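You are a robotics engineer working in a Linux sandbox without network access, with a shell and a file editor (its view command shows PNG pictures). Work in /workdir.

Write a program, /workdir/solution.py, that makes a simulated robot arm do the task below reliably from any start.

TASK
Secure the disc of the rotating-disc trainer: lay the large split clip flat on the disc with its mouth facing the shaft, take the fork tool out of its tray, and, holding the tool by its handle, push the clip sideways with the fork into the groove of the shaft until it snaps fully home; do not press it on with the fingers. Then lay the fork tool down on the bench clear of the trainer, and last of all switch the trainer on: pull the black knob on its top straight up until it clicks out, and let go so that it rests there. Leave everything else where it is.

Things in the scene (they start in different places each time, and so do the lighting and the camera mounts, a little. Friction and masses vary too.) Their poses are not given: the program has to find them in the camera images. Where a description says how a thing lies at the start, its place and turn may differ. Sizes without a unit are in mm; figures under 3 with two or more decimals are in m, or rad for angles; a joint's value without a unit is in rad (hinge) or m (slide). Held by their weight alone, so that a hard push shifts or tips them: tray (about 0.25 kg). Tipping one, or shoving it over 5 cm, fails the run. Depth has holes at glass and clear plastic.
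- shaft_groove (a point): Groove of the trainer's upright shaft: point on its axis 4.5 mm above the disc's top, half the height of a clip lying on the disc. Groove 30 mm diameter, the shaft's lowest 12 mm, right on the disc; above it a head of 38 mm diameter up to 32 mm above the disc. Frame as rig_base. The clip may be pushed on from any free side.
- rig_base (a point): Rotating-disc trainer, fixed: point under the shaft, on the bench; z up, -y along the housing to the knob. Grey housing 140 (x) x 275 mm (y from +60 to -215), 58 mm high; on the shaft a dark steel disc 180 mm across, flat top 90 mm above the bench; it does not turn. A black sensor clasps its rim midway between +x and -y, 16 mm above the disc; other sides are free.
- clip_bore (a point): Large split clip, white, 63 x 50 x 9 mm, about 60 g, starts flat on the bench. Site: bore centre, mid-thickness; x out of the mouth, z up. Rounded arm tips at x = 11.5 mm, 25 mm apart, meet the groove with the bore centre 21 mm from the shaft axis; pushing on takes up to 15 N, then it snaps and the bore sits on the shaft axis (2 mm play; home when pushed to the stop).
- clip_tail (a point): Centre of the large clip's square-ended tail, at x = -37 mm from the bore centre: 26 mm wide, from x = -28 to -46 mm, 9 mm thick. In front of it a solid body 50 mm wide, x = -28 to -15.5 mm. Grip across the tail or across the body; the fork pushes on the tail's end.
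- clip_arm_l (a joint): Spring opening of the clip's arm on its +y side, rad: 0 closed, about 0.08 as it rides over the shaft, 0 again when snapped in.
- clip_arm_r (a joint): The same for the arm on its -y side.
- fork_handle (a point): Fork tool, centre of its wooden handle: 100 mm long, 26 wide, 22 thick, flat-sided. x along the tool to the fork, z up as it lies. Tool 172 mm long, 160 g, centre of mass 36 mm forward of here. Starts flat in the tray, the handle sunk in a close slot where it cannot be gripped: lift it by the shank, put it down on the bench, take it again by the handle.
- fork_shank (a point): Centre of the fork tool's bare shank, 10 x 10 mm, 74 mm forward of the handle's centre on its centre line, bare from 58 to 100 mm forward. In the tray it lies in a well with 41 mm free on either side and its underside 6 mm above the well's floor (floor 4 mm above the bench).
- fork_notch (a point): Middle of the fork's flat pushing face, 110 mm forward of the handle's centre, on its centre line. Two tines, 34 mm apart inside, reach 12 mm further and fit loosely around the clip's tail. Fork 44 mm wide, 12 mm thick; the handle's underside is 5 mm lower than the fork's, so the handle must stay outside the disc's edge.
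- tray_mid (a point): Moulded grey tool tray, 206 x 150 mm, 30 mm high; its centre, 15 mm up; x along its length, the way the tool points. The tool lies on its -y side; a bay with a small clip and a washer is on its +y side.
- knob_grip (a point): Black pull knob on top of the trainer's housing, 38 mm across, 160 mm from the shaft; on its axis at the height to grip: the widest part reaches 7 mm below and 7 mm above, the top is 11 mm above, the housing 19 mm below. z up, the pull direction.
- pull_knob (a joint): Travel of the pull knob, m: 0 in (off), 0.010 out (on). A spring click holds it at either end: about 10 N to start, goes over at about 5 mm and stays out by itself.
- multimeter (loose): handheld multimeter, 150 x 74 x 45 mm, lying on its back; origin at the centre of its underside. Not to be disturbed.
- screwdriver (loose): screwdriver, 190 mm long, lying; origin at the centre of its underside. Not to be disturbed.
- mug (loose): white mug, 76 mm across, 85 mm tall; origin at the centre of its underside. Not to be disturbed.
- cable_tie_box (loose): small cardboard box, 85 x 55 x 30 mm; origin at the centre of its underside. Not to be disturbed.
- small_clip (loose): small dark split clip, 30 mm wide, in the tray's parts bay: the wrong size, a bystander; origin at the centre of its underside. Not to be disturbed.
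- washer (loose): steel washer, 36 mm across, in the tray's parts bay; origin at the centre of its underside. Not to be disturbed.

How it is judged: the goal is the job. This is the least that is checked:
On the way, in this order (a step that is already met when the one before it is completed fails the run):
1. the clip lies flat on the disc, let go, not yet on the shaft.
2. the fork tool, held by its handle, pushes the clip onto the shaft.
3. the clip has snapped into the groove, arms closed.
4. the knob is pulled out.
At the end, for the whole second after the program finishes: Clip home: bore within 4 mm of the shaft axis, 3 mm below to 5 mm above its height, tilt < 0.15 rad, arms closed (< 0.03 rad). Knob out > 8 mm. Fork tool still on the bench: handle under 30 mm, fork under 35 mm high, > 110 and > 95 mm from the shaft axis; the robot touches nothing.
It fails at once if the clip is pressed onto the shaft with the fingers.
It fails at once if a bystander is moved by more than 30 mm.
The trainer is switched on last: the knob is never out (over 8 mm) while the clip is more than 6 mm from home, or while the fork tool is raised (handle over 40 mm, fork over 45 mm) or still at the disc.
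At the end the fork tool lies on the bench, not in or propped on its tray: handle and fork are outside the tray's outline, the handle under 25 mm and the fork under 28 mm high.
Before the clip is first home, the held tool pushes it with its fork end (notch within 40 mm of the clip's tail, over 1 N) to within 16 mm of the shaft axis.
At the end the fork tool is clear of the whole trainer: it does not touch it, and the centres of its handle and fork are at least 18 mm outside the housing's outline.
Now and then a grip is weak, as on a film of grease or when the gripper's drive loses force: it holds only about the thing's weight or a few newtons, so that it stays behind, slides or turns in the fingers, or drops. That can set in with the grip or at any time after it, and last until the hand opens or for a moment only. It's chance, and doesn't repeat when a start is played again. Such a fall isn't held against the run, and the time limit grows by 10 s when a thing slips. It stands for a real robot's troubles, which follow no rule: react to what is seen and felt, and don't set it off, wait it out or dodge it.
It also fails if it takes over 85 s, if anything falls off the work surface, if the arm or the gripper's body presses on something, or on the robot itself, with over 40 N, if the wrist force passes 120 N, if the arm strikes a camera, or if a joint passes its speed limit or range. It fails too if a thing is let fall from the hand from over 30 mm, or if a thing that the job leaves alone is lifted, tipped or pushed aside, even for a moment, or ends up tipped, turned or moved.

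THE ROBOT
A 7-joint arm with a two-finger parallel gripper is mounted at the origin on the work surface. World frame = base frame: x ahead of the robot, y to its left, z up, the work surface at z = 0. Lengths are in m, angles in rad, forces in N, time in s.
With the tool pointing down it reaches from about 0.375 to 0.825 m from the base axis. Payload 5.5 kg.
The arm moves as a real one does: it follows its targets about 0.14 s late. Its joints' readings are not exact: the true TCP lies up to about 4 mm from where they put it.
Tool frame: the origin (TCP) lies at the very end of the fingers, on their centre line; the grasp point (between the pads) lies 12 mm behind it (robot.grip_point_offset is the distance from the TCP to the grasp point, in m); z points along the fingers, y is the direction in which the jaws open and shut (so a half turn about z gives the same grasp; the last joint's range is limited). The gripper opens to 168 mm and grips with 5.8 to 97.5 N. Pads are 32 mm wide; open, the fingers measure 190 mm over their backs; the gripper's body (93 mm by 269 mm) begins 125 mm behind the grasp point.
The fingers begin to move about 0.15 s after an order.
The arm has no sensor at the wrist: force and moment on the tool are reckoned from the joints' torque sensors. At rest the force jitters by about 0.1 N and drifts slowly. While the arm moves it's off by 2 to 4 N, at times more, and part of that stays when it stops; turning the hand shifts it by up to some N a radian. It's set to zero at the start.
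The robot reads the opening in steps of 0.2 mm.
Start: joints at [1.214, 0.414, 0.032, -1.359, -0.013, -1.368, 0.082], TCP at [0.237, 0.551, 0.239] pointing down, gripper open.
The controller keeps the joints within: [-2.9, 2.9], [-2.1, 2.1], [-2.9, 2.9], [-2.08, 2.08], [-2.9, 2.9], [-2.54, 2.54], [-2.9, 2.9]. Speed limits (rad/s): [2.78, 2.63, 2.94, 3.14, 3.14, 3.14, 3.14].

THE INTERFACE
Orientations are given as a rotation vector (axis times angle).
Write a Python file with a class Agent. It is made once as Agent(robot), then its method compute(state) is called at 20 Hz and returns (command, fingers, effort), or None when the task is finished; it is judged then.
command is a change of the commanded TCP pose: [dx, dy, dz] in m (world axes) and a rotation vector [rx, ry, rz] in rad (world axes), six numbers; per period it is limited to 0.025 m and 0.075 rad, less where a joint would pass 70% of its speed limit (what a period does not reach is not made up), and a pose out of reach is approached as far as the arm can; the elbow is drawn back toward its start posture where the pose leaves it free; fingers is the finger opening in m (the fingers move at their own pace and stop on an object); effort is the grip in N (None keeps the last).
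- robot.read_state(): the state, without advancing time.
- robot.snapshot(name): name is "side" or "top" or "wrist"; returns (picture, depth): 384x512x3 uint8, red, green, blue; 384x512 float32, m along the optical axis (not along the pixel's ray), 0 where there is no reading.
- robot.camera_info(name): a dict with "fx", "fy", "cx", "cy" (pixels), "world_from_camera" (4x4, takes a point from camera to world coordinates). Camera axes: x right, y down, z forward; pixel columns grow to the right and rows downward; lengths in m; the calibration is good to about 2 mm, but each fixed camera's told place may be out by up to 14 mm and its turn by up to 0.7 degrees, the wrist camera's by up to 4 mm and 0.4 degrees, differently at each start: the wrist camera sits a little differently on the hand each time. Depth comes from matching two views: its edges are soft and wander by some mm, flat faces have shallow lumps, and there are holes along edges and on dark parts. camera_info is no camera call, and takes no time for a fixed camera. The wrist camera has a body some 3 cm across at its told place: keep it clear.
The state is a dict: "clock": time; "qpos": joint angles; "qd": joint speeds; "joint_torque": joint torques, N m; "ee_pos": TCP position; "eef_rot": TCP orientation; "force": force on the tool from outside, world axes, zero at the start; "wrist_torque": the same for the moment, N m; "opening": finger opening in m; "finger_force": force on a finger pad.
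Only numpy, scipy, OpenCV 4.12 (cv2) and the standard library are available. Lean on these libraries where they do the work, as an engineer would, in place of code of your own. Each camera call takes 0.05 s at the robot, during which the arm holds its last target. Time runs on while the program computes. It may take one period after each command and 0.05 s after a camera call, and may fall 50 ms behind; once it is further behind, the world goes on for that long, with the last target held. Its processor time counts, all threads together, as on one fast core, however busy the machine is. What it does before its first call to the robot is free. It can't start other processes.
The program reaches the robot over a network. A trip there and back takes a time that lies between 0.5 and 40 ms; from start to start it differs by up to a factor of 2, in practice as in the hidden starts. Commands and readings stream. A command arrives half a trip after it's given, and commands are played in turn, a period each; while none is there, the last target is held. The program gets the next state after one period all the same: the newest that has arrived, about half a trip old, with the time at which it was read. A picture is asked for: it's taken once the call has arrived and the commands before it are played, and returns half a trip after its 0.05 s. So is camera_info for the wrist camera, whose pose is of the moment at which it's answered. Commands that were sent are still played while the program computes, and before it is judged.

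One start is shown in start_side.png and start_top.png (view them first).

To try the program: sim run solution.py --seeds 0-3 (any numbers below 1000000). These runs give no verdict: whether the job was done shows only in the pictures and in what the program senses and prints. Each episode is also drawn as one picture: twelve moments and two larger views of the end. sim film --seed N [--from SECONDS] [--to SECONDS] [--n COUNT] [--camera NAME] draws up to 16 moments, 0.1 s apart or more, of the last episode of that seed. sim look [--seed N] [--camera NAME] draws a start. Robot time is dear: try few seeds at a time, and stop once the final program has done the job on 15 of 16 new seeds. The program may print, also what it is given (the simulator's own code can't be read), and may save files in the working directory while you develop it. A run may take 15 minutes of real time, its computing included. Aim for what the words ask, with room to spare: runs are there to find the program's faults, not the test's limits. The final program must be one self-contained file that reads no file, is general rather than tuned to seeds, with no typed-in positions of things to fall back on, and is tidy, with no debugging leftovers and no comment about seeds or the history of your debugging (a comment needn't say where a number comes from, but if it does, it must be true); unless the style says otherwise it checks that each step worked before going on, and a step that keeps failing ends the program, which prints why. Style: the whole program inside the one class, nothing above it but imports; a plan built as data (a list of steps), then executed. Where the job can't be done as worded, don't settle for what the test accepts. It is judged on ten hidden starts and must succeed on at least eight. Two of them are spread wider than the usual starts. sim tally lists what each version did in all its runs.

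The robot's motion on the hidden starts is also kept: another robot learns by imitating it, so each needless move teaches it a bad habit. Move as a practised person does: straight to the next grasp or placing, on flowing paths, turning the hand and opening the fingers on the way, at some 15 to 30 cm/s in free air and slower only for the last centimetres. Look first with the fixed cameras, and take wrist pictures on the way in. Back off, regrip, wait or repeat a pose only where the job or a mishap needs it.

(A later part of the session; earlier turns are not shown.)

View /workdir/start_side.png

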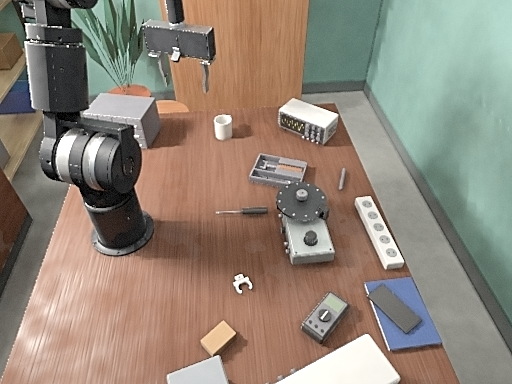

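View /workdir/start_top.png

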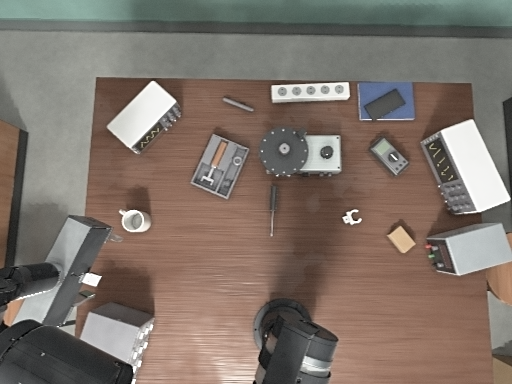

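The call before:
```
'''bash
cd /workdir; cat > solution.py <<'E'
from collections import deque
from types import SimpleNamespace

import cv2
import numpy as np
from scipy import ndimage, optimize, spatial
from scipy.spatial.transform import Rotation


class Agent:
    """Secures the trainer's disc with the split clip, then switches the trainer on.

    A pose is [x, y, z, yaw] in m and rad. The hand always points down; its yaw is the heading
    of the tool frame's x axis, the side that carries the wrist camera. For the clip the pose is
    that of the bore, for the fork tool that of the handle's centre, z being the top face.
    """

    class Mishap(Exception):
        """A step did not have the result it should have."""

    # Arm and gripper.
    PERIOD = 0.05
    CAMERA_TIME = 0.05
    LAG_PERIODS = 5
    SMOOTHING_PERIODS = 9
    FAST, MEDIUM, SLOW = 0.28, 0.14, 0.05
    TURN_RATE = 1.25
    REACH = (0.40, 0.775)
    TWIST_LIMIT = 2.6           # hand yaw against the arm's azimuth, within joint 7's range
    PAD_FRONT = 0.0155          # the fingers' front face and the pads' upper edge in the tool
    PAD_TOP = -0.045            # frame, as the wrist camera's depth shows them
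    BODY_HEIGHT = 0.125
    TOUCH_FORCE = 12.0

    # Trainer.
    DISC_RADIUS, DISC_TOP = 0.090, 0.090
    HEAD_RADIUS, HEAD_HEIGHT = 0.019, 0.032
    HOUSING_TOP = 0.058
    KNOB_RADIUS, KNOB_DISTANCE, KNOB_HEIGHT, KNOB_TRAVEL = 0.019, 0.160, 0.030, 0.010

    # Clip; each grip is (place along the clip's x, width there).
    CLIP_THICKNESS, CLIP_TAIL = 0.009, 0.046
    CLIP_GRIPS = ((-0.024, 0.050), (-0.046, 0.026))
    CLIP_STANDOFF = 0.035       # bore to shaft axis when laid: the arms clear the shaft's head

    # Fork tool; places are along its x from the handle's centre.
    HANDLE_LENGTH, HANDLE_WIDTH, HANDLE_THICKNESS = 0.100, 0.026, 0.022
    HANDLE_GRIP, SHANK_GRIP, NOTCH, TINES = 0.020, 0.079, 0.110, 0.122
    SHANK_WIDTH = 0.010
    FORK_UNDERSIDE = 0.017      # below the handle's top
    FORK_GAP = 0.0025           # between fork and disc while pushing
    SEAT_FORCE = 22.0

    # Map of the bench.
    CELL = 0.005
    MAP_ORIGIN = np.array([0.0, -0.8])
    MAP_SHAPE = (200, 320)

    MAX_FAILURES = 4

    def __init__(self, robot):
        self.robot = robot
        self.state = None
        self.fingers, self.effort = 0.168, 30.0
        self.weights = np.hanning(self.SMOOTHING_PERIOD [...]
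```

View /workdir/pics/a.png

```text
0 0.59 [0.62 0.05] [ 0.6533 -0.1065] [ 0.51   -0.338   0.009   6.1108] [0.5802 0.3914 0.0264 2.9073] [1.1819 2.6472 0.9534] -100.0
    side (array([ 0.5214, -0.3483,  0.009 ,  6.1103]), np.float64(0.9603161065190269)) [0.5958 0.3836 0.0252 2.7018] 0.9203885293200249
1 0.44 [ 0.61 -0.02] [ 0.6267 -0.1791] [ 0.4121 -0.2709  0.009   3.8715] [0.4865 0.4063 0.0247 2.9431] [-0.0572  0.3292  1.0511] -95.0
    side (array([ 0.4111, -0.2646,  0.009 ,  3.8262]), np.float64(0.9646626575140013)) [0.4902 0.4059 0.0288 2.9497] 0.9571880347697573
2 0.42 [ 0.62 -0.02] [ 0.6061 -0.1794] [ 0.4484 -0.2937  0.009   1.1307] [0.452  0.386  0.0229 3.0047] [ 2.4574 -0.5374 -1.1667] -90.0
    side (array([ 0.4523, -0.2863,  0.009 ,  1.1177]), np.float64(0.9752769754187345)) None 0.9458352015751715
3 0.65 [ 0.64 -0.02] [ 0.6205 -0.1788] [ 0.3763 -0.2494  0.009   0.8247] [0.6719 0.2328 0.026  2.9205] [ 1.7584 -0.9972  1.2946] -105.00000000000001
    side (array([ 0.3686, -0.2535,  0.009 ,  0.8413]), np.float64(0.9870725190099318)) [0.683  0.5042 0.0541 5.5161] 0.971481474319307
4 0.64 [0.64  0.005] [ 0.6288 -0.1546] [ 0.4989 -0.3037  0.009   4.8683] [0.568  0.3901 0.0238 2.8664] [-0.752   0.1141 -4.0256] -100.0
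    side (array([ 0.5025, -0.3152,  0.009 ,  4.8723]), np.float64(0.9545740141832918)) [0.6788 0.4987 0.0532 5.5879] 0.9540133372274143
5 0.57 [0.635 0.025] [ 0.635 -0.135] [ 0.4418 -0.3517  0.009   5.3756] [0.5027 0.4233 0.0254 2.9513] [-2.9489 -0.8668 -1.3589] -90.0
    side (array([ 0.4388, -0.3583,  0.009 ,  5.3799]), np.float64(0.981267312343945)) None 0.9622343068110972
6 0.62 [0.62  0.035] [ 0.6144 -0.1249] [ 0.3132 -0.277   0.009   2.1547] [ 0.6127  0.3224  0.0255 -2.9868] [-0.0116  1.0422  1.3204] -100.0
    side (array([ 0.3162, -0.2741,  0.009 ,  2.1292]), np.float64(0.983778718847352)) [ 0.6199  0.328   0.0247 -2.9711] 0.9555180946639701
7 0.71 [ 0.62  -0.005] [ 0.6228 -0.165 ] [ 0.3685 -0.2156  0.009   2.8194] [ 0.4378  0.4017  0.026  -2.8109] [ 0.0337 -0.9584  2.7627] -85.0
    side (array([ 0.3728, -0.2128,  0.009 ,  2.8054]), np.float64(0.9715868260565569)) [0.6945 0.5063 0.0581 5.5541] 0.9474001143765509
tray [0.0084 0.1478 0.0162] None (array([0.5837, 0.3856, 0.0242, 2.9009]), np.float64(0.006083957637924597))
tray2 [0.0068 0.1653 0.0152] None (array([0.5832, 0.3859, 0.0242, 2.8946]), np.float64(0.005703338159605342))
mid [0.0065 0.3519 0.0147] (array([ 0.6123,  0.476 , -0.0009,  0.192 ]), np.float64(0.009), np.float64(0.45)) (array([0.5833, 0.3841, 0.0245, 2.8949]), np.float64(0.011919969992710215))
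  rim [0.6174 0.0462] 0.01257944199999983 head [0.6207 0.048 ] 0.08894077688455582 knob None
  dots [0.6197 0.0451 0.0778] 5
disc [0.0068 0.131  0.0086] None None
  rim [0.6187 0.0441] 0.013328937000000707 head [0.62   0.0476] 0.08888144791126251 knob None
  dots [0.62   0.0452 0.0778] 5
disc2 [0.0066 0.0859 0.0072] None None
  rim [0.6208 0.044 ] 0.015937362000000732 head [0.6203 0.0453] 0.08873572200536728 knob None
  dots [0.6199 0.0463 0.0777] 12
knob [0.0065 0.0814 0.0061] (array([ 0.577 , -0.02  ,  0.0892,  3.9025]), np.float64(0.016), np.float64(0.5)) None
  rim [0.6192 0.045 ] 0.011216776999999567 head None 0.08902084827423096 knob [ 0.6564 -0.11  ]
  dots [0.6191 0.0478 0.0792] 3
mov [0.0078 0.1311 0.015 ] (array([ 0.5135, -0.3423,  0.0072,  6.1146]), np.float64(0.024), np.float64(0.71)) (array([ 0.4044, -0.3965,  0.0257,  1.3592]), np.float64(-0.11254636028640924))
clip [0.0063 0.0644 0.008 ] (array([ 0.5136, -0.3426,  0.0073,  6.1136]), np.float64(0.012), np.float64(0.82)) None
clip2 [0.0072 0.0676 0.0055] (array([ 0.5139, -0.3429,  0.0073,  6.109 ]), np.float64(0.019), np.float64(0.65)) None
mov [0.0054 0.0579 0.0061] (array([ 0.5142, -0.3429,  0.0074,  6.1081]), np.float64(0.02), np.float64(0.65)) None
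mov [0.0053 0.06   0.0079] (array([ 0.5141, -0.3426,  0.007 ,  6.11  ]), np.float64(0.021), np.float64(0.79)) None
closed [0.0061 0.1216 0.0068] (array([ 0.5137, -0.3425,  0.0073,  6.1111]), np.float64(0.017), np.float64(0.8)) None
/workdir/solution.py:790: RuntimeWarning: invalid value encountered in scalar divide
  return np.r_[pose[:2] + centre[:2], centre[2], pose[2]], confirmed / np.count_nonzero(distance < 0)
```

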